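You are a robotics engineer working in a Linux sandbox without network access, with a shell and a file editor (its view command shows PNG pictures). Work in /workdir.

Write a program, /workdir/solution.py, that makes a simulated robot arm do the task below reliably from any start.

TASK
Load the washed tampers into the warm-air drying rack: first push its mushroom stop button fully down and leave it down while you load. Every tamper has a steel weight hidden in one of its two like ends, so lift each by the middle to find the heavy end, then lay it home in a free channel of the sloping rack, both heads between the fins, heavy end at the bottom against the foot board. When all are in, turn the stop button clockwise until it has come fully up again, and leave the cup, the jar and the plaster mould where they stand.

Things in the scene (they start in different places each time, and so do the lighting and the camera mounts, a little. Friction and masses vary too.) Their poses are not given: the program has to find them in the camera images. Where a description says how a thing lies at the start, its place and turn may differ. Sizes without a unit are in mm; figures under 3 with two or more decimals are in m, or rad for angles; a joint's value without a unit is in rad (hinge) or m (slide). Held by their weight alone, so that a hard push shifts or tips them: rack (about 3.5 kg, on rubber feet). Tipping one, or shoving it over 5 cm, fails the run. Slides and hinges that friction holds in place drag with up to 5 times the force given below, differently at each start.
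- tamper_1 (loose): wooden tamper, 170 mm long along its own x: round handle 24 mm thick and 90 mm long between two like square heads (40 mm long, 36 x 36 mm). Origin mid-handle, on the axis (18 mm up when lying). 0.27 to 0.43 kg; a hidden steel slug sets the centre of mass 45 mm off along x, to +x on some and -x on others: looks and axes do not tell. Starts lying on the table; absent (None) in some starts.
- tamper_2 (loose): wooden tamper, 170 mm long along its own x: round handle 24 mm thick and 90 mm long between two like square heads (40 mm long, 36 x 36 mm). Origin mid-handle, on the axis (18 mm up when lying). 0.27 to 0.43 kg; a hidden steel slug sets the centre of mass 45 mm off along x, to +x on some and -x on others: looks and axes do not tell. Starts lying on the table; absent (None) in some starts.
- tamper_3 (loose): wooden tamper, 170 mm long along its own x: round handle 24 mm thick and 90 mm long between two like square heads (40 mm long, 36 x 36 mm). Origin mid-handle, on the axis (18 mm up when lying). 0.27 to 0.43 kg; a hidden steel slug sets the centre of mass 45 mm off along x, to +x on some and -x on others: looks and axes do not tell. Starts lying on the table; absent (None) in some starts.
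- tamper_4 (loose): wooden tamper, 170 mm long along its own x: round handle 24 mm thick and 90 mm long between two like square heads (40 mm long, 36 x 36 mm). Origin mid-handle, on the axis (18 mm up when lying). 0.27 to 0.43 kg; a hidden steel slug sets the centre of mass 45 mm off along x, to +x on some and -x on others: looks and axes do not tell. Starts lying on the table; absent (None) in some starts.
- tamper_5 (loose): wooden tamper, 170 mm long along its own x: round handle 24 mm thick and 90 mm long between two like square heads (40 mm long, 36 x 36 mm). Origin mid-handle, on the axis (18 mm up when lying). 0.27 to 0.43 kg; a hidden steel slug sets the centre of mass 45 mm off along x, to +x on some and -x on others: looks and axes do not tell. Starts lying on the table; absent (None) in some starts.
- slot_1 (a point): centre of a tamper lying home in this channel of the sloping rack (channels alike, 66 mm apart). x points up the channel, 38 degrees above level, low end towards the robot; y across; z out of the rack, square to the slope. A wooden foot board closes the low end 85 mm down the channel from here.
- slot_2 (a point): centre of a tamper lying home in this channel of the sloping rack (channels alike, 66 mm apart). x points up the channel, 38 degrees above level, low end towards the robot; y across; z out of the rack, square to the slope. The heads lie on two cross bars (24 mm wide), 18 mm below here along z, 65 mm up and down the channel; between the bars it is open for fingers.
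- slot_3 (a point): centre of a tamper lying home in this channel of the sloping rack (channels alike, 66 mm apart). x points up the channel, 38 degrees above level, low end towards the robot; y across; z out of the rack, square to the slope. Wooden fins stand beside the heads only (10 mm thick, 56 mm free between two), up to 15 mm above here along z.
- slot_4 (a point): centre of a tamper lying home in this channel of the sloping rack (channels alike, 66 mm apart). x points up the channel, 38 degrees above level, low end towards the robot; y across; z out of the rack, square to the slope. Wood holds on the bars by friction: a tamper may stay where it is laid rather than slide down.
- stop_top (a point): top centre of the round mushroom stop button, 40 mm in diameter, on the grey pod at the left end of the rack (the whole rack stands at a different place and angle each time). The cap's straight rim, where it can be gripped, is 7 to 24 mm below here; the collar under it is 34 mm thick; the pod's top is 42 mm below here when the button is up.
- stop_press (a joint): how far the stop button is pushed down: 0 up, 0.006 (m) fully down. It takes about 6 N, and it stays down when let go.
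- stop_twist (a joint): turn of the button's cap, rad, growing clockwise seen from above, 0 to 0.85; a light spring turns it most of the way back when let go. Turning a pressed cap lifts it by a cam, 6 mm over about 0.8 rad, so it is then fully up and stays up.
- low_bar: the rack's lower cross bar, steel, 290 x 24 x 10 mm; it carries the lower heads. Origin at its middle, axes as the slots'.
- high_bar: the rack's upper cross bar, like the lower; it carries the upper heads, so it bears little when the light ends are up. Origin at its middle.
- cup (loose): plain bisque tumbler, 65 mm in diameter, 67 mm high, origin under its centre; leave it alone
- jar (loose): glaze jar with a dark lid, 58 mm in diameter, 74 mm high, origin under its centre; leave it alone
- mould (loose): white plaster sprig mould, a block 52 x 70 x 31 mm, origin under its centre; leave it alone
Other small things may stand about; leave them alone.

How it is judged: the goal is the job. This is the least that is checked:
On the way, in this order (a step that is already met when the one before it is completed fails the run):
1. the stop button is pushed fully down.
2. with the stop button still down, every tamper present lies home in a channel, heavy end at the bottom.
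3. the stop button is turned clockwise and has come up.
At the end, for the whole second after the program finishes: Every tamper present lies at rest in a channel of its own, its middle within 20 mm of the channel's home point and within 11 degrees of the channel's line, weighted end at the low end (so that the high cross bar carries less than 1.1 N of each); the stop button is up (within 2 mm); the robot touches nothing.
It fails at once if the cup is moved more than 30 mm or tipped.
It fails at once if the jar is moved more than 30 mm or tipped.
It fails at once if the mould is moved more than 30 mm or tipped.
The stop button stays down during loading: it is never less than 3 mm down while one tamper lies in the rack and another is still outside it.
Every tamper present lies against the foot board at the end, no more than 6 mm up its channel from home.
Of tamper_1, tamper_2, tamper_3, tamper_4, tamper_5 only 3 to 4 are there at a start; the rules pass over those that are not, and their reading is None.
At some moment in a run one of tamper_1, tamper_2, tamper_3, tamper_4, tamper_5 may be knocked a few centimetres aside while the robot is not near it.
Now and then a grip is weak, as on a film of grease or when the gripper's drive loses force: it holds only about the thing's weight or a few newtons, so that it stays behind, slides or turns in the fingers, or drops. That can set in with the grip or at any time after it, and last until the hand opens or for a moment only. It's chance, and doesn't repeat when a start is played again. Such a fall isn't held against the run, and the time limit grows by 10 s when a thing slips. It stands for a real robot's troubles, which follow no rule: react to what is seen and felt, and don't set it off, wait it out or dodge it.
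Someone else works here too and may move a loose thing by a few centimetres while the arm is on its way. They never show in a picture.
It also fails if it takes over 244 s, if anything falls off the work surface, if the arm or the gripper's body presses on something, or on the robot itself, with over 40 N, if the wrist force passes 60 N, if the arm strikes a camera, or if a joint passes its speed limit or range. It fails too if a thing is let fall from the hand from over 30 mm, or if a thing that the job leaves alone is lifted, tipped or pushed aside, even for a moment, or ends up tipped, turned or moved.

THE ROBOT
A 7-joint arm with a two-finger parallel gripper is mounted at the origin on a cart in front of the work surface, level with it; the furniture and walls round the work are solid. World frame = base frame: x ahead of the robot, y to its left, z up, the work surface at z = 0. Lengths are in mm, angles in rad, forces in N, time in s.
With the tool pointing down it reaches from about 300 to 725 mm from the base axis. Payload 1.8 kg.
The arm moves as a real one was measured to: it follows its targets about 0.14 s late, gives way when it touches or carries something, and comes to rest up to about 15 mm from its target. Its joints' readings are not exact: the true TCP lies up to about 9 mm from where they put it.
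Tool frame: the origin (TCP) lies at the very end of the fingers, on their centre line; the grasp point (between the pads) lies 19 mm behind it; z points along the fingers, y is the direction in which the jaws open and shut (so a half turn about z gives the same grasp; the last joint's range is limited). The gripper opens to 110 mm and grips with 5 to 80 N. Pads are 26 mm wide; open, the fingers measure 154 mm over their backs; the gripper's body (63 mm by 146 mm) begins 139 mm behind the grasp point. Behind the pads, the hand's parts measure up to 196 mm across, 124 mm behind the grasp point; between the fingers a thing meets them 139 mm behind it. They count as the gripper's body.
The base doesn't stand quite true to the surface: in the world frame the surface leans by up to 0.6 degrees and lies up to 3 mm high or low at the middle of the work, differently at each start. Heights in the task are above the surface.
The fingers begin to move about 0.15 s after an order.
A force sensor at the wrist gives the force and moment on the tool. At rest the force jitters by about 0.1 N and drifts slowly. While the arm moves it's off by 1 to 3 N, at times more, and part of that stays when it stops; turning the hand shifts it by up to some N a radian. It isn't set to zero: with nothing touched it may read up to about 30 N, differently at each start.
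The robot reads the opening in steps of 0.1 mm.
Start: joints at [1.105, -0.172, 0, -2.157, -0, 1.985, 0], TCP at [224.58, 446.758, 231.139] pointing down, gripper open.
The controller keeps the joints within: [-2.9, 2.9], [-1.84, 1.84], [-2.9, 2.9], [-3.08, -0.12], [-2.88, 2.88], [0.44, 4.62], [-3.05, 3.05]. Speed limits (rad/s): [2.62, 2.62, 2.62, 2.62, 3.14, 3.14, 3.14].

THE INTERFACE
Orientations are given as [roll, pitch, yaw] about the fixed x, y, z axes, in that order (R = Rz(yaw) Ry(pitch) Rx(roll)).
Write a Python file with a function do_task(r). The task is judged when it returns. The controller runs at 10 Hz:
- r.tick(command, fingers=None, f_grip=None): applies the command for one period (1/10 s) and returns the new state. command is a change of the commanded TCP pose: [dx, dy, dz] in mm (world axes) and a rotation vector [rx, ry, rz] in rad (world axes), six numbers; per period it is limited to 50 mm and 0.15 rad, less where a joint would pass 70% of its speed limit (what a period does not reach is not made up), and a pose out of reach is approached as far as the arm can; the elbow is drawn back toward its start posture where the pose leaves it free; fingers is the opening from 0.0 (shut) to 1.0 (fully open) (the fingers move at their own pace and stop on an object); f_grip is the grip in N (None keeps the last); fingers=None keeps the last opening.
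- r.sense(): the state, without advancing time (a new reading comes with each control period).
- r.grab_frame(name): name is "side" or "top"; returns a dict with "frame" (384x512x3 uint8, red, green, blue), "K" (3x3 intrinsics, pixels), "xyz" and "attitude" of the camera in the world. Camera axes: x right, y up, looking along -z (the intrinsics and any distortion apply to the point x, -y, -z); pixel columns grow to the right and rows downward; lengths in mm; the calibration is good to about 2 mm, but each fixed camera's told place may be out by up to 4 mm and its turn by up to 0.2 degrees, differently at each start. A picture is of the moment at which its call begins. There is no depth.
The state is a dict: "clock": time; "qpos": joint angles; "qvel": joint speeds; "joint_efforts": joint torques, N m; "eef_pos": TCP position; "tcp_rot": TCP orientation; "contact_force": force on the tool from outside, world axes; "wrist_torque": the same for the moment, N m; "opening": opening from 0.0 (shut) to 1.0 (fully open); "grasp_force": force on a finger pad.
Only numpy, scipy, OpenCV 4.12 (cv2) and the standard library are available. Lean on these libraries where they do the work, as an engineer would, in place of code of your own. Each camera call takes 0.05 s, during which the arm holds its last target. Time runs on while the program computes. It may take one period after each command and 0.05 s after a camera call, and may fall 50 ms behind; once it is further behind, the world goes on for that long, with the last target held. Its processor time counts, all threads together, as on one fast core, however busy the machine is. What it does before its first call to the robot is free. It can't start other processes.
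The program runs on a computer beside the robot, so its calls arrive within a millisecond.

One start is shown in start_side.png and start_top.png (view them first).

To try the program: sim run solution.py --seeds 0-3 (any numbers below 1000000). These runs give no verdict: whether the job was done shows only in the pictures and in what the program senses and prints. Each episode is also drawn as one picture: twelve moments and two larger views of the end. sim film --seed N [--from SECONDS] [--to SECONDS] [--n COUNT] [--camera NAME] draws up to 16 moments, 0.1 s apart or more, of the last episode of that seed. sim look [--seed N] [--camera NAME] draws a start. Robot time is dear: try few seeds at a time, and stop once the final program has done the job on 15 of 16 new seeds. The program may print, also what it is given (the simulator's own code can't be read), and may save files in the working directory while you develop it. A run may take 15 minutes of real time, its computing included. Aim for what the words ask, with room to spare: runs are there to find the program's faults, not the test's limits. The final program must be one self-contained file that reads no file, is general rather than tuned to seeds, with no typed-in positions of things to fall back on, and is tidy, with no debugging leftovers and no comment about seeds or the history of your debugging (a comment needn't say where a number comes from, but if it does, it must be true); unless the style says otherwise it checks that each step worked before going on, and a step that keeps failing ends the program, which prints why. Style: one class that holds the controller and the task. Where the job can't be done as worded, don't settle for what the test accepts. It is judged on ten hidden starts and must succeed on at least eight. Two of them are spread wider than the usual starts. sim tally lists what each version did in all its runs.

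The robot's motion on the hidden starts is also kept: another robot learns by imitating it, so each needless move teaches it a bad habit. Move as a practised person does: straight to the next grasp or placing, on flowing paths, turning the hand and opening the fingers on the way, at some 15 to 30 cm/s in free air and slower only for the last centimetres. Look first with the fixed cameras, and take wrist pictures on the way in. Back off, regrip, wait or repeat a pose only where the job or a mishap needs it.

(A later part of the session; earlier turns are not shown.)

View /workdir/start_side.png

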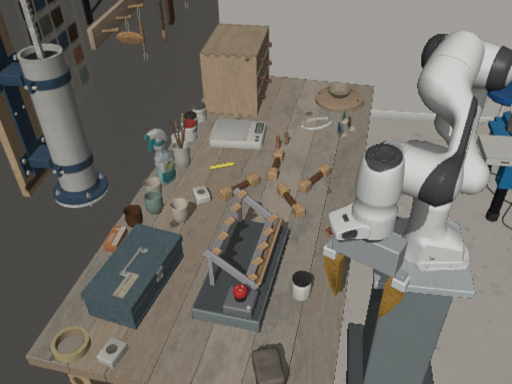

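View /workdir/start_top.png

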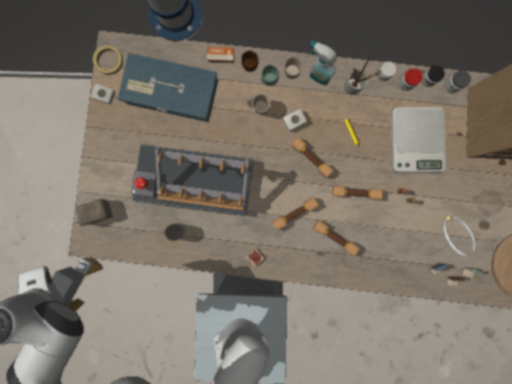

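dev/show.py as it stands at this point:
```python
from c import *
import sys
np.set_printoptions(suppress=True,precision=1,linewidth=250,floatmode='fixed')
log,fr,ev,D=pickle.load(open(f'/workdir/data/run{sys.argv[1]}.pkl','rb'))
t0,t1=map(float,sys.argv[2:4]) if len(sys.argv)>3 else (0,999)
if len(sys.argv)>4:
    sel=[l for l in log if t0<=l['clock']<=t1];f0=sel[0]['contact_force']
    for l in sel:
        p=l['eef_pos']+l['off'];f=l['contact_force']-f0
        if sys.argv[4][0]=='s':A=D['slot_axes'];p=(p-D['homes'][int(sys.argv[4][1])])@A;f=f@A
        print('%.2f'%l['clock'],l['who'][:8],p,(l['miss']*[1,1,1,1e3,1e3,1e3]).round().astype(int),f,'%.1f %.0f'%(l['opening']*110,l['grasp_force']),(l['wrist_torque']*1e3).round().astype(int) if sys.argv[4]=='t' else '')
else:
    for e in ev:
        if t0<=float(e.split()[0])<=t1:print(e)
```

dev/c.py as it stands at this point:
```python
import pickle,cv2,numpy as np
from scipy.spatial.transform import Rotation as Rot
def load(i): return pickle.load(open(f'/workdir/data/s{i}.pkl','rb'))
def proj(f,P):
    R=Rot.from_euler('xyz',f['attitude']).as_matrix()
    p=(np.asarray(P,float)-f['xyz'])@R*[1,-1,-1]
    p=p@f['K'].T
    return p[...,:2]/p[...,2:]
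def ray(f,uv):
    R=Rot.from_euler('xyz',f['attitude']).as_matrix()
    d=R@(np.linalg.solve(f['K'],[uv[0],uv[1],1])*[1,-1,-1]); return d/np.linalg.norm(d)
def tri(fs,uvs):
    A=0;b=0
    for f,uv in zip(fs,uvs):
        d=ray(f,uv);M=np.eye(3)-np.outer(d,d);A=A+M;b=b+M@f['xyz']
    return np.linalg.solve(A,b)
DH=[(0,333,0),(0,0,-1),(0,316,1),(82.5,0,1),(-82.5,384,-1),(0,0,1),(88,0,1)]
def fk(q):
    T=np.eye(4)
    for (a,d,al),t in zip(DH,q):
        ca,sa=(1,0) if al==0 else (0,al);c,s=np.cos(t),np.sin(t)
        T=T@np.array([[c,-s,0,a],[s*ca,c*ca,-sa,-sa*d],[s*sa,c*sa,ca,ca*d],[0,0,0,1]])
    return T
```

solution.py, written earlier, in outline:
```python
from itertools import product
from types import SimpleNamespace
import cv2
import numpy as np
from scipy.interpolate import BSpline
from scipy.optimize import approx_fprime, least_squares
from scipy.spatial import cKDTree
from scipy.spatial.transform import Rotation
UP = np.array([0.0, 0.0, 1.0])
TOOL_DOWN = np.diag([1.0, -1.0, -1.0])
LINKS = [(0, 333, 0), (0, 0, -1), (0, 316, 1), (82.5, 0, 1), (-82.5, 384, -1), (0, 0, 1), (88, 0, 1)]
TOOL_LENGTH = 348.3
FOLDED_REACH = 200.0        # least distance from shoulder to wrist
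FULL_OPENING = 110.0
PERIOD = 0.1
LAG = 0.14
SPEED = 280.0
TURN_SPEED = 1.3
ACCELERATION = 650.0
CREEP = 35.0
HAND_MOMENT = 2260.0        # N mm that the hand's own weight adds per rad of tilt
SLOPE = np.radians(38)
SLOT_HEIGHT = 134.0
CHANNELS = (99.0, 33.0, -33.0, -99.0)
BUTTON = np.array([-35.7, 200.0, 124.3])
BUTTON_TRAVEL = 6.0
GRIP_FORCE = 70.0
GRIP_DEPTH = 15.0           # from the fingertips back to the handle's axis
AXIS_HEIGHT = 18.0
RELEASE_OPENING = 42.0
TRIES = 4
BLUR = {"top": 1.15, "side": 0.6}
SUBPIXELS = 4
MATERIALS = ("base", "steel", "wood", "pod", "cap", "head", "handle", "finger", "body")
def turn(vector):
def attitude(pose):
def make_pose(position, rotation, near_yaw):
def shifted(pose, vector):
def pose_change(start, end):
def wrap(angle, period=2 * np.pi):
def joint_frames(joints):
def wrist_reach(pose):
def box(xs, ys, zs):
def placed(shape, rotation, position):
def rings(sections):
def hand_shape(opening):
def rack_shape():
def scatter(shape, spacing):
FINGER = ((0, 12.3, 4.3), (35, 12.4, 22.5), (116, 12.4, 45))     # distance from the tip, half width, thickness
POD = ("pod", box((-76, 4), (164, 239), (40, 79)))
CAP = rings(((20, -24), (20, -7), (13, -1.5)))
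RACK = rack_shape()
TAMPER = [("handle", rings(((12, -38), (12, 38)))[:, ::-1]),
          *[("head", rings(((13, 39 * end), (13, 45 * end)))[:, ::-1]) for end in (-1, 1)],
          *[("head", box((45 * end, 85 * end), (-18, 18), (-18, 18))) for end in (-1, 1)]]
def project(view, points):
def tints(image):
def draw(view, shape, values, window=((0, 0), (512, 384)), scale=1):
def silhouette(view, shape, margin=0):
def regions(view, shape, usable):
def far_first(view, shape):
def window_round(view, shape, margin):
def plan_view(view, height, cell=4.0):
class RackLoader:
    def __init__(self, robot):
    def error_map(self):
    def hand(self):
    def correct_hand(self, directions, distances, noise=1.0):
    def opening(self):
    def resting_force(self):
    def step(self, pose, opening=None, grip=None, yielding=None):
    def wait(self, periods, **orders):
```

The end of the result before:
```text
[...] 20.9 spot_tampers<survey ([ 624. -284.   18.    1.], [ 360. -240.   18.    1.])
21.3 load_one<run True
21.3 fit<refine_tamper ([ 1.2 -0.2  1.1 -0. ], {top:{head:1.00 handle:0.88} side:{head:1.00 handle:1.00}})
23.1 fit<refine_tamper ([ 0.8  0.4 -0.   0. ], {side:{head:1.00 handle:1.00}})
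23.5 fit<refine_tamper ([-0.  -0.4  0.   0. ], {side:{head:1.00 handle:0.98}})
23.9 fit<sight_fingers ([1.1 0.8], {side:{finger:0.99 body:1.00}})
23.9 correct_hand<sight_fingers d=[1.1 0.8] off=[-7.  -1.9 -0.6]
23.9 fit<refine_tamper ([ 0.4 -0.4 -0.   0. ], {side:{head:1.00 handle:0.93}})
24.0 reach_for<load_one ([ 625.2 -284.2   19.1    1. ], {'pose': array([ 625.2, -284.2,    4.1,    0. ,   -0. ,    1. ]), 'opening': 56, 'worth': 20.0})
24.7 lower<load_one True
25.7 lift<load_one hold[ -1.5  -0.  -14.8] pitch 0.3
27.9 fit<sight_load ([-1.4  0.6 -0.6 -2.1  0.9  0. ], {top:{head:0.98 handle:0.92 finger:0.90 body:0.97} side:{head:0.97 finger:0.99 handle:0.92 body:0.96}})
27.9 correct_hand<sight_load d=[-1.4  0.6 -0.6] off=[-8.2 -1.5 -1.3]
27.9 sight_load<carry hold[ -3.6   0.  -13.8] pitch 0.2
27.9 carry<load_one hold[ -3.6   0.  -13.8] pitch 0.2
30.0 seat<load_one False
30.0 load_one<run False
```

```bash
cd /workdir/dev; python3 show.py 1 1.5 3.6 w; python3 show.py 1 6.6 8.3 t;  python3 show.py 1 10.4 13 s0; python3 show.py 1 27.6 31 s2
```

View /workdir/pics/film_23_1.png

```text
1.58 press_bu [452.2 353.2 191.1] [ 0  2 -1  8 10 -5] [0.0 0.0 0.0] 0.5 0 
1.68 press_bu [474.9 344.0 179.4] [ 0  2 -1 12 12 -6] [ 0.6 -1.8  1.5] 0.5 0 
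1.83 press_bu [495.7 332.3 159.1] [ 3  4 -2 11  9 -5] [ 1.7 -1.9  2.6] 0.5 0 
1.93 press_bu [503.4 331.3 146.6] [ 2  4  0 12  2 -6] [ 2.6 -1.6 -0.1] 0.5 0 
2.03 press_bu [506.2 332.8 137.6] [-3  4  5 12  0  2] [ 1.3 -1.5 -0.3] 0.5 0 
2.13 press_bu [505.1 335.8 134.8] [-3  2  5 13 -1  1] [-0.2 -0.9 -0.2] 0.5 0 
2.23 press_bu [504.4 338.9 135.0] [-2 -1  6 12 -2 -3] [ 1.2 -1.3  0.5] 0.5 0 
2.33 press_bu [505.1 339.9 135.1] [-1 -4  3  8 -1 -7] [ 0.2 -1.5  1.0] 0.5 0 
2.43 press_bu [506.6 338.8 134.8] [-2 -5  0  5  0 -7] [ 0.1 -2.0  1.2] 0.5 0 
2.53 press_bu [507.6 336.8 132.6] [-4 -4 -4  3  1 -3] [ 0.5 -1.0  1.6] 0.5 0 
2.63 press_bu [506.9 335.0 128.1] [-5 -2 -5  1  2  1] [ 0.8 -1.9  3.0] 0.5 1 
2.73 press_bu [507.1 335.6 127.2] [-4  0 -4  0  2  3] [-1.0 -4.5  8.9] 0.5 4 
2.83 push_hom [507.3 333.6 124.3] [-4  1 -4 -3  4  3] [-0.6 -4.6 12.5] 0.5 6 
2.93 push_hom [507.1 333.6 123.0] [-4  1 -7 -5  3  3] [-0.6 -5.3 13.3] 0.5 6 
3.03 push_hom [507.0 333.6 119.6] [ -4   1 -11  -6   4   3] [ 1.1 -5.4 12.9] 0.5 6 
3.13 push_hom [507.2 333.9 118.1] [ -4   1 -15  -9   7   4] [-1.6 -7.2 20.4] 0.5 9 
3.23 push_hom [507.2 333.9 117.6] [ -4   1 -20 -13  10   4] [-1.6 -8.1 26.0] 0.5 13 
3.33 run [507.0 333.8 118.2] [  0   0   0 -16  12   4] [-0.7 -7.0 17.9] 0.5 9 
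3.53 reach_fo [506.9 333.6 118.9] [  0   0  -1 -18  13   5] [ 0.5 -4.8  9.2] 0.5 4 
6.63 reach_fo [ 547.8 -192.7   38.1] [  0  -1   1  10 -13  -4] [0.0 0.0 0.0] 56.0 0 [-68 -76 -37]
6.73 lower [ 548.4 -194.0   30.3] [  0  -1   7   9 -16  -5] [-0.8 -0.6  0.8] 56.0 0 [-91 -52 -38]
6.83 lower [ 549.8 -195.4   28.9] [ -1   0   8   7 -15  -5] [-0.6  0.5  0.4] 56.0 0 [-115  -32  -33]
6.93 lower [ 551.7 -196.1   27.3] [-2  2  5  5 -9 -3] [-1.2  0.2  2.3] 56.0 0 [-138  -66  -33]
7.03 lower [ 551.5 -195.6   20.7] [-4  2 -4  2  1 -2] [-0.1  0.1  2.2] 56.0 0 [-140  -46  -34]
7.13 lower [ 549.1 -194.2   10.0] [ -4   2 -11   0   6  -1] [-1.2  1.6  2.5] 56.0 0 [-109    7  -39]
7.23 lower [ 548.0 -193.2    0.8] [-1  1 -9  0  4 -2] [-11.8   1.1  36.0] 56.0 20 [  25 4141  -44]
7.43 close [ 548.3 -193.5    2.0] [ 0  0  0  0  1 -4] [-3.5  0.8 13.2] 56.0 6 [  96 1102   -9]
7.53 close [ 549.0 -193.4    2.3] [ 0  0 -1 -3  4 -1] [-0.8 -0.2  7.8] 47.0 3 [-144   80  -33]
7.63 close [ 550.1 -192.6    2.3] [-1  0 -1 -4  6 -1] [-1.6 -1.4  6.9] 20.1 72 [-854  473    5]
7.73 lift [ 550.2 -192.7    2.3] [ 0  0  0 -5  8 -2] [-2.9 -0.4  8.5] 20.1 73 [-354  896   -7]
7.83 lift [ 550.2 -192.7    2.9] [ 0  0  0 -7  9 -1] [-1.2 -0.8  0.9] 20.1 70 [-501  128  -39]
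7.93 lift [ 549.8 -191.1    4.0] [ 0  0  3 -7  7 -2] [-0.6 -0.5 -2.8] 20.1 70 [-69 -32 -29]
8.03 lift [ 549.4 -188.6    9.1] [ 0 -1 13 -9  1 -7] [-1.4  1.3 -4.9] 20.1 70 [ 51  -9 -43]
8.13 lift [ 550.7 -187.7   22.4] [  1  -4  21 -11  -8 -11] [-0.0  0.9 -4.8] 20.1 70 [ 71 -56 -46]
8.23 lift [ 553.4 -188.7   43.9] [ -1  -5  22 -11 -13 -11] [-0.7  1.4 -4.7] 20.1 70 [  46 -112  -37]
10.48 carry [40.8 -4.4 78.7] [ 8 -7 -3 -7 -3 -7] [0.0 0.0 0.0] 20.1 70 
10.63 carry [32.2 -8.7 65.9] [13  3 -5 18 -5 -8] [-1.5 -1.3 -0.9] 20.1 70 
10.73 seat [ 29.3 -10.8  59.6] [15 10 -4 24 -1 14] [-0.5 -1.3  0.5] 20.1 70 
10.83 seat [ 27.1 -11.6  50.1] [10 13  0 21  5 23] [-0.5  0.1  0.9] 20.1 70 
10.93 seat [22.6 -9.6 41.0] [ 6 13  1 17  9 21] [ 0.6 -1.1  0.4] 20.1 70 
11.03 seat [18.2 -5.6 33.1] [ 4 10  2 12  5 15] [-0.2 -1.6  1.2] 20.1 70 
11.13 seat [14.7 -1.6 26.1] [ 3  6  3  7 -1  8] [-0.1 -0.5 -0.0] 20.1 70 
11.23 seat [11.4  0.7 19.6] [ 3  2  1  2 -3  4] [ 0.3 -0.1  0.5] 20.1 70 
11.33 seat [ 7.6  0.5 13.0] [ 2  0  0  0 -1  2] [0.2 0.6 0.3] 20.1 70 
11.43 seat [ 2.8 -1.1  6.3] [ 0  0 -1  1  2  3] [-1.4 -1.3 -0.4] 20.1 70 
11.53 seat [-1.2 -2.8  1.0] [ 0  1 -2  3  3  4] [-0.3 -2.0 -0.0] 20.1 70 
11.63 seat [-3.9 -2.8 -2.9] [ 0  3 -1  4  2  6] [-0.6 -1.4  0.4] 20.1 70 
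11.73 seat [-6.2 -1.2 -6.0] [-1  3  0  3  1  5] [-0.1 -1.6 -0.1] 20.1 70 
11.83 seat [-7.8  1.2 -8.4] [-1  1  0  0  0  2] [ 1.6 -0.8  0.9] 20.1 70 
11.93 seat [ -7.9   3.2 -10.4] [-2 -2 -1 -4  1 -1] [ 2.9 -1.5  0.8] 20.1 70 
12.03 seat [ -8.0   4.0 -12.5] [-3 -4 -4 -9  4 -5] [ 3.7 -1.4  0.8] 20.1 70 
12.13 seat [ -7.3   4.5 -14.5] [ -5  -5  -7 -15   7  -8] [-2.3 -5.2 35.1] 20.1 70 
12.23 let_go [ -5.9   4.9 -15.6] [ -7  -6 -10 -23  13 -10] [-2.1 -4.7 38.0] 20.1 70 
12.33 let_go [ -6.0   5.0 -16.6] [ -9  -7 -14 -32  20 -12] [ 2.7 -1.8  3.2] 29.2 0 
12.43 let_go [ -8.2   4.6 -17.9] [  0   0   0 -36  21 -12] [ 1.0 -1.6  3.1] 40.4 0 
12.63 load_one [  2.2   4.4 -17.4] [  1   1   2 -33  16 -11] [ 2.6 -0.7  3.2] 42.0 0 
12.73 load_one [  8.7   2.1 -13.7] [ -7  -1  -4 -23  17  -6] [ 2.7 -1.8  3.2] 42.0 0 
12.83 load_one [14.8  0.5 -5.1] [-11   1  -7 -14  18   0] [ 2.7 -1.4  2.5] 42.0 0 
12.93 reach_fo [20.9  2.3  6.4] [-12   2  -8  -6  21   7] [ 4.0 -1.0  2.8] 42.0 0 
27.68 carry [ 41.4 -14.0  56.8] [ 0 -7  0 -1 -2 -4] [0.0 0.0 0.0] 20.1 70 
27.83 carry [33.3 -3.9 54.5] [  6  -4   0   7 -11 -15] [-1.0 -0.3 -1.1] 20.1 70 
27.93 carry [30.2 -4.0 53.3] [ 11   1   1   9 -11  -7] [-1.6 -1.1 -1.0] 20.1 70 
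28.03 seat [28.6 -4.2 51.6] [14  4 -1  6 -3  7] [-0.1 -1.1 -1.1] 20.1 70 
28.13 seat [28.6 -4.8 47.9] [12  6 -3  4  0 13] [ 0.5 -1.1  0.4] 19.5 33 
28.23 seat [25.9 -3.8 40.8] [11  7 -4  3  6 15] [-0.5 -1.7 -0.5] 17.3 70 
28.33 seat [21.7 -1.7 31.3] [ 9  5 -4  0  6 15] [-0.3 -2.0 -1.6] 17.3 70 
28.43 seat [17.4 -0.1 20.8] [ 8  3 -3 -2  2 12] [-1.4 -1.9 -1.8] 17.3 70 
28.53 seat [13.5  0.3 10.5] [ 6  1 -1 -3 -2  8] [ 0.5 -1.5 -1.0] 17.3 70 
28.63 seat [12.3 -0.3  2.0] [ 4  0  1 -2 -3  4] [ 0.0 -1.6  2.2] 17.3 70 
28.73 seat [12.4 -0.4 -2.6] [ 0  0  0 -1  1  2] [ 0.6 -0.9  5.3] 17.3 70 
28.83 seat [12.5 -0.2 -4.3] [-3  0 -2 -1  6  1] [ 0.2 -1.3  6.6] 17.3 70 
28.93 seat [12.4 -0.2 -5.3] [-4 -1 -5 -2  9  0] [ 1.2 -1.3  7.7] 17.3 70 
29.03 seat [12.2 -0.2 -6.0] [-5 -1 -8 -2 11  0] [ 3.2 -1.4  8.7] 17.3 70 
29.13 seat [12.2 -0.2 -6.7] [ -6  -1 -12  -3  20   1] [ 3.8 -1.3  9.6] 17.3 70 
29.23 seat [12.2 -0.3 -7.7] [ -7  -1 -16  -5  31   2] [ 3.9 -1.2 10.8] 17.3 70 
29.33 seat [12.1 -0.2 -8.8] [ -8  -1 -19  -6  40   2] [ 4.6 -1.7 11.5] 17.3 70 
29.43 seat [12.1 -0.2 -9.4] [ -9  -2 -22  -7  46   2] [ 5.7 -1.1 11.6] 17.3 70 
29.53 seat [12.1 -0.2 -9.2] [-11  -2 -25  -7  51   3] [ 6.6 -1.4 10.6] 17.3 70 
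29.63 seat [12.0 -0.2 -9.0] [-13  -2 -27  -8  56   3] [ 7.7 -1.6  9.8] 17.3 70 
29.73 seat [12.1 -0.2 -9.0] [-16  -3 -29  -9  61   3] [ 7.9 -1.0 10.5] 17.2 70 
29.83 seat [12.1 -0.2 -9.3] [-18  -3 -31  -9  66   3] [ 8.2 -1.3 12.3] 17.3 70 
29.93 seat [12.1 -0.2 -9.2] [-19  -3 -34 -10  72   3] [ 9.0 -1.5 11.6] 17.3 70 
30.03 seat [12.1 -0.1 -9.0] [-21  -4 -36 -11  78   3] [ 9.9 -1.3 10.9] 17.3 70
```

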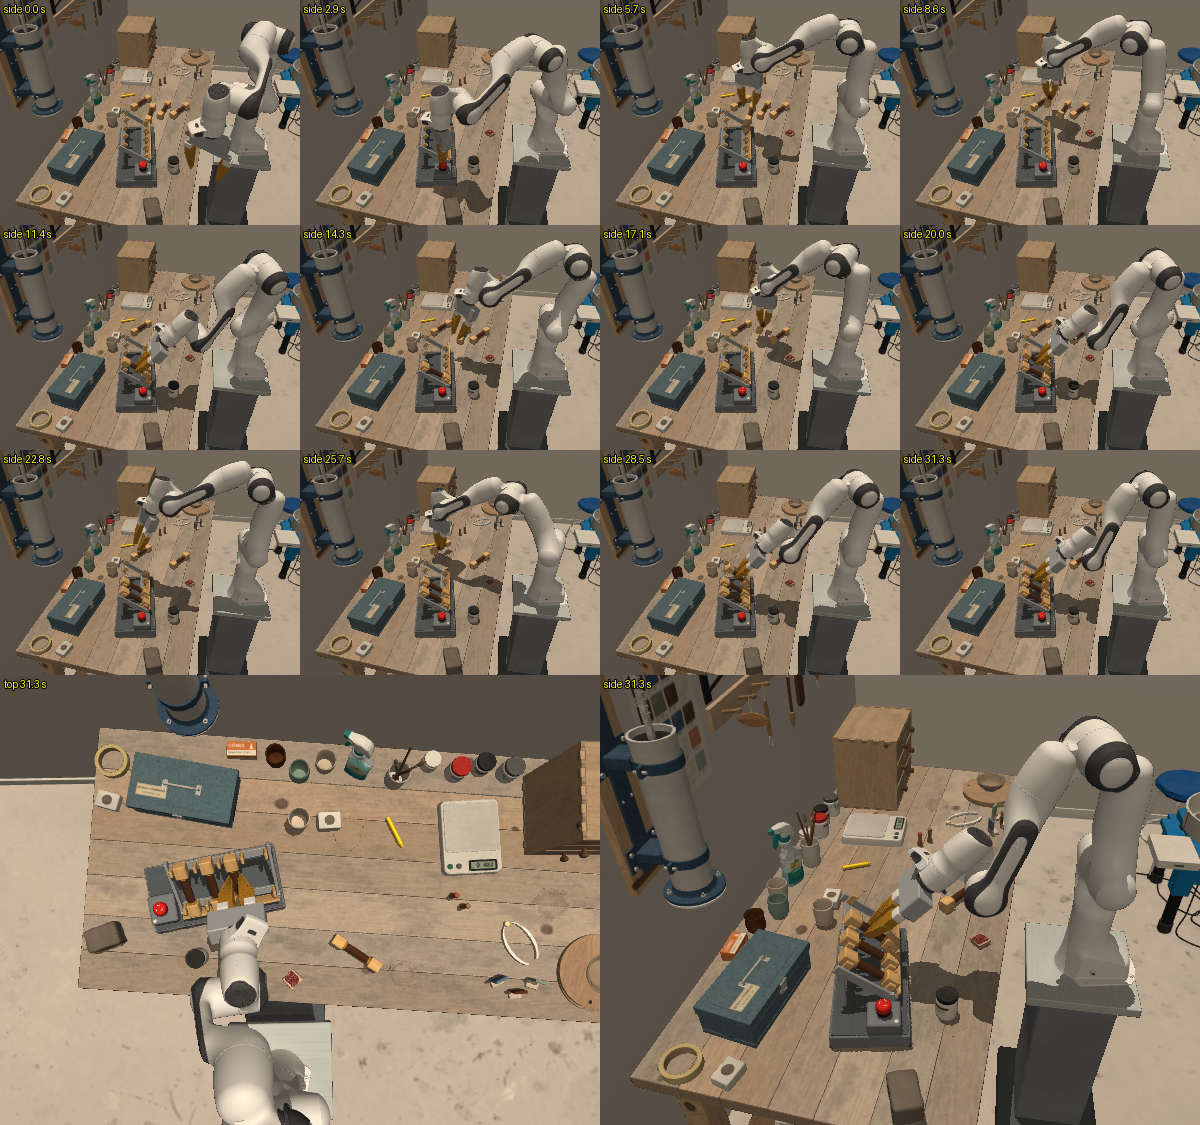

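```bash
cd /workdir/dev; python3 show.py 1 19.9 21.2 s1; python3 -c "
from c import *
np.set_printoptions(suppress=True,precision=2,linewidth=250,floatmode='fixed')
log,fr,ev,D=pickle.load(open('../data/run1.pkl','rb'))
for l in log:
    if 11.8<l['clock']<12.5:print(l['qpos'],l['qvel'],l['joint_efforts'],l['wrist_torque'])
print([(round(l['clock'],1),round(np.abs(l['qvel']/[2.62,2.62,2.62,2.62,3.14,3.14,3.14]).max(),2),int(np.abs(l['qvel']).argmax())) for l in log if np.abs(l['qvel']/[2.62,2.62,2.62,2.62,3.14,3.14,3.14]).max()>.55])
# open-loop identification
log,fr=pickle.load(open('../data/exp1.pkl','rb'))
X=np.array([l['eef_pos'] for l in log]);U=np.array([l['cmd'][:3] for l in log]);T=np.array([l['clock'] for l in log])
ok=[k for k in range(4,len(log)) if T[k]-T[k-4]<.41 and (T[k]<4.5 or 6.9<T[k]<14.2 or 17.1<T[k]<25 or T[k]>30.8)]
dX=np.diff(X,axis=0,prepend=X[:1]);dU=np.diff(U,axis=0,prepend=U[:1])
for ax in range(3):
    A=np.array([[dU[k,ax],dU[k-1,ax],dU[k-2,ax],dU[k-3,ax],dX[k-1,ax]] for k in ok]);y=dX[ok,ax]
    for c in ([0,1,2,3],[0,1,2,4]):
        x=np.linalg.lstsq(A[:,c],y,rcond=None)[0];print(ax,x,x.sum(),np.std(y-A[:,c]@x))
"
```

```bash
cd /workdir; sim film --seed 1 --from 27.9 --to 29 --n 4 --camera side
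```

```text
19.98 seat [0.2 0.6 3.3] [ 3  0  1  4 -3  3] [0.0 0.0 0.0] 20.1 70 
20.08 seat [-1.4 -1.5 -1.3] [ 3  0  1  5 -3  3] [ 0.5 -0.1 -0.0] 20.1 70 
20.18 seat [-2.5 -3.7 -4.9] [ 1  2  1  7 -2  5] [ 1.4 -0.7  0.0] 20.1 70 
20.28 seat [-4.1 -4.3 -8.2] [-1  4  0 10  1  7] [ 2.1 -0.8  0.4] 20.1 70 
20.38 seat [ -4.0  -2.7 -10.8] [-2  4  0 11  4  7] [ 3.5 -1.5  0.1] 20.1 70 
20.48 seat [ -4.2  -0.4 -13.5] [-4  2 -3  8 10  4] [ 2.9 -1.8  3.4] 20.1 70 
20.58 seat [ -3.5   0.5 -15.3] [-6 -1 -5  3 13  1] [-3.1 -5.1 35.7] 20.1 70 
20.68 let_go [ -2.5   0.8 -16.2] [-8 -2 -8 -5 22  0] [-2.7 -4.1 38.7] 20.1 70 
20.78 let_go [ -2.6   1.2 -16.8] [-10  -3 -12 -15  34  -3] [ 3.4 -1.5  3.2] 29.2 0 
20.88 let_go [ -2.8   2.7 -17.6] [  0   0   0 -20  36  -4] [ 1.3 -1.0  3.0] 40.4 0 
21.08 load_one [ 12.2   1.3 -16.0] [  0  -2   1 -22  30  -4] [ 3.0 -1.0  2.2] 42.0 0 
21.18 load_one [ 17.8  -0.8 -12.1] [-11  -2 -10 -17  31   1] [ 2.8 -0.6  1.5] 42.0 0 
[-1.07 -0.23  1.51 -2.63 -0.28  3.25  0.62] [-0.40 -0.00  0.40  0.00  0.00  0.17  0.01] [-1.14  4.15 -6.18 21.20  0.90  4.53  0.40] [-0.18  1.65 -0.03]
[-1.11 -0.23  1.55 -2.63 -0.28  3.26  0.62] [-0.39  0.00  0.38 -0.00 -0.00  0.16  0.00] [-1.11  4.89 -5.86 20.35  0.94  4.28  0.41] [-0.25  1.25 -0.07]
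[-1.15 -0.23  1.59 -2.63 -0.28  3.28  0.62] [-0.44 -0.00  0.41  0.00 -0.00  0.16 -0.00] [-1.21  5.67 -5.58 19.60  0.85  4.05  0.39] [-0.21  1.01 -0.05]
[-1.20 -0.23  1.63 -2.63 -0.28  3.30  0.62] [-0.38 -0.00  0.32 -0.02 -0.00  0.25 -0.00] [-1.87  6.34 -4.31 18.77  0.65  3.36  0.33] [-1.74  2.63 -0.95]
[-1.23 -0.23  1.66 -2.64 -0.28  3.32  0.62] [-0.27 -0.00  0.24 -0.02 -0.00  0.17  0.00] [-1.42  7.05 -4.49 18.56  0.56  3.02  0.33] [-1.65  2.59 -0.87]
[-1.25 -0.23  1.68 -2.64 -0.28  3.33  0.62] [-0.19  0.00  0.19 -0.00  0.00 -0.00  0.00] [-1.08  7.66 -5.27 18.92  0.61  3.50  0.36] [-0.24  1.37 -0.08]
[-1.26 -0.23  1.69 -2.64 -0.28  3.32  0.62] [ 0.00 -0.00  0.00  0.05 -0.01 -0.14  0.00] [-0.09  8.91 -6.35 21.81  0.70  3.59  0.33] [-0.28  1.59 -0.09]
[(12.8, np.float64(0.59), 0), (12.9, np.float64(0.67), 0), (13.0, np.float64(0.64), 0), (13.1, np.float64(0.57), 0), (13.2, np.float64(0.58), 2), (13.3, np.float64(0.59), 2), (13.4, np.float64(0.57), 6), (21.3, np.float64(0.65), 0), (21.4, np.float64(0.7), 0), (21.5, np.float64(0.7), 0), (21.6, np.float64(0.7), 2), (21.7, np.float64(0.7), 2), (21.8, np.float64(0.62), 2)]
0 [ 0.44 -0.14  0.42  0.28] 1.0056849292994676 0.6980943606650217
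0 [ 0.09  0.62 -0.41  0.72] 1.0118913284049826 0.3865939541301319
1 [ 0.30 -0.20  1.26 -0.35] 1.0147385045034343 0.6096970571706725
1 [-0.04  1.02 -0.65  0.68] 1.0095888328896443 0.40270885864887856
2 [-0.25  0.64  0.80 -0.15] 1.0378634170934562 0.7202895411297386
2 [-0.33  1.32 -0.40  0.45] 1.0540482677984961 0.594433292101238
```

```text
picture: /workdir/pics/part_0_1.png
```

```bash
cd /workdir/dev; cat > ikm.py <<'E'
from c import *
import sys;sys.path.insert(0,'/workdir');import solution as S
np.set_printoptions(suppress=True,precision=2,linewidth=250,floatmode='fixed')
def jac(q):
    o,a=S.joint_frames(q);p=o[6]+a[6]*348.3;return np.r_[np.cross(a,p-o).T/1000,a.T]
if __name__=='__main__':
  log,fr,ev,D=pickle.load(open('../data/run1.pkl','rb'))
  for l in log[:230:6]:print('%.1f'%l['clock'],l['who'][:6],l['qpos'])
  q0=np.array([1.105,-.172,0,-2.157,0,1.985,0])
  A=[];y=[]
  for lg in(log,pickle.load(open('../data/exp1.pkl','rb'))[0],pickle.load(open('../data/exp2.pkl','rb'))[0]):
    Q=np.array([l['qpos'] for l in lg])
    for k in range(0,len(Q)-4,4):
        q=Q[k+2]
        if q[3]<-2.95 or abs(q[6])>2.8:continue
        n=np.linalg.svd(jac(q))[2][-1];n*=np.sign(n[0]);dq=Q[k+4]-Q[k]
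        A.append(np.r_[n*(q0-q),n*dq]);y.append(n@dq)
  A=np.array(A);y=np.array(y);print(y.std())
  x=np.linalg.lstsq(A[:,:7],y,rcond=None)[0];print(x*25,(y-A[:,:7]@x).std())
  a=A[:,:7].sum(1);k=a@y/(a@a);print(k*2.5,(y-k*a).std())
E
python3 ikm.py
```

View /workdir/pics/part_0_1.png

```text
0.5 press_ [ 1.10 -0.17 -0.00 -2.16  0.00  1.99  0.00]
1.1 press_ [ 1.01 -0.11 -0.11 -2.14 -0.01  2.03 -0.01]
1.7 press_ [ 0.84  0.13 -0.21 -1.94  0.01  2.06 -0.02]
2.3 press_ [ 0.77  0.25 -0.19 -1.89  0.05  2.13 -0.03]
2.9 push_h [ 0.73  0.25 -0.16 -1.92  0.05  2.17 -0.03]
3.6 reach_ [ 0.70  0.24 -0.13 -1.94  0.05  2.20 -0.04]
4.2 reach_ [ 0.54  0.09 -0.17 -2.05  0.02  2.14 -0.45]
4.8 reach_ [ 0.36 -0.00 -0.28 -2.18  0.00  2.18 -1.03]
5.5 reach_ [ 0.24 -0.00 -0.30 -2.15  0.00  2.16 -1.34]
6.2 reach_ [ 0.02  0.12 -0.33 -2.07  0.04  2.18 -1.80]
6.8 lower [-0.08  0.34 -0.26 -2.06  0.12  2.38 -1.94]
7.5 close [-0.14  0.38 -0.20 -2.09  0.12  2.46 -1.95]
8.1 lift [-0.15  0.35 -0.18 -2.06  0.10  2.39 -1.93]
8.7 carry [-0.17  0.15 -0.15 -2.02  0.04  2.19 -1.83]
9.3 carry [-0.10 -0.17  0.02 -2.31  0.07  2.36 -1.19]
9.9 carry [-0.05 -0.35  0.27 -2.51  0.13  2.64 -0.46]
10.6 carry [-0.28 -0.37  0.78 -2.65 -0.01  3.01  0.38]
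11.2 seat [-0.65 -0.24  1.10 -2.63 -0.22  3.15  0.56]
11.8 seat [-1.07 -0.23  1.51 -2.63 -0.28  3.25  0.62]
12.4 let_go [-1.26 -0.23  1.69 -2.64 -0.28  3.32  0.62]
13.1 reach_ [-0.57 -0.23  1.02 -2.60 -0.24  3.10  0.57]
13.7 reach_ [ 0.04 -0.26  0.20 -2.65  0.03  2.86 -0.23]
14.3 reach_ [ 0.11 -0.35 -0.20 -2.60  0.04  2.52 -0.95]
15.0 reach_ [-0.01 -0.06 -0.40 -2.35  0.00  2.35 -1.61]
15.7 lower [-0.12  0.21 -0.34 -2.29  0.10  2.48 -1.86]
16.4 close [-0.20  0.25 -0.27 -2.29  0.12  2.53 -1.87]
17.0 lift [-0.24  0.16 -0.23 -2.26  0.07  2.40 -1.84]
17.6 carry [-0.27 -0.03 -0.17 -2.24  0.02  2.24 -1.69]
18.2 carry [-0.20 -0.32  0.05 -2.53  0.16  2.47 -1.10]
18.8 carry [-0.12 -0.38  0.33 -2.67  0.29  2.82 -0.45]
19.5 seat [-0.31 -0.27  0.70 -2.72  0.20  3.16  0.06]
20.1 seat [-0.89 -0.16  1.27 -2.71  0.08  3.33  0.16]
20.7 let_go [-1.39 -0.15  1.73 -2.71 -0.04  3.45  0.27]
21.4 reach_ [-0.93 -0.15  1.26 -2.67 -0.10  3.32  0.31]
22.0 reach_ [ 0.01 -0.34  0.28 -2.55 -0.03  2.88  0.12]
22.6 reach_ [ 0.14 -0.27 -0.15 -2.37  0.06  2.52 -0.52]
23.2 reach_ [ 0.02  0.09 -0.31 -1.99  0.14  2.26 -1.09]
23.9 reach_ [-0.18  0.51 -0.27 -1.62  0.16  2.12 -1.43]
24.5 lower [-0.26  0.66 -0.19 -1.58  0.16  2.23 -1.47]
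0.05498159628991435
[-0.03 -7.49  6.73 26.77  6.60  5.27 -0.02] 0.029058294813243138
0.002054320159956005 0.05494334415090636
```

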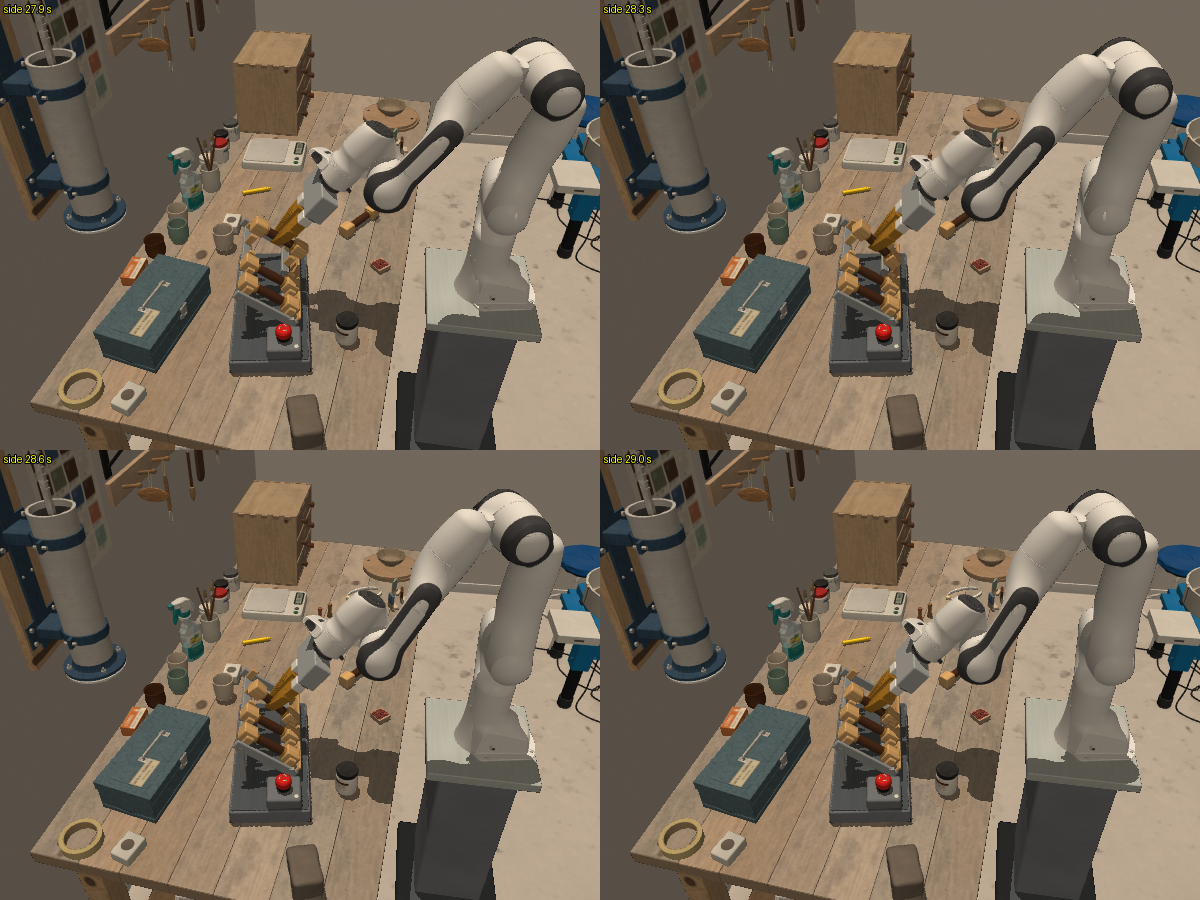

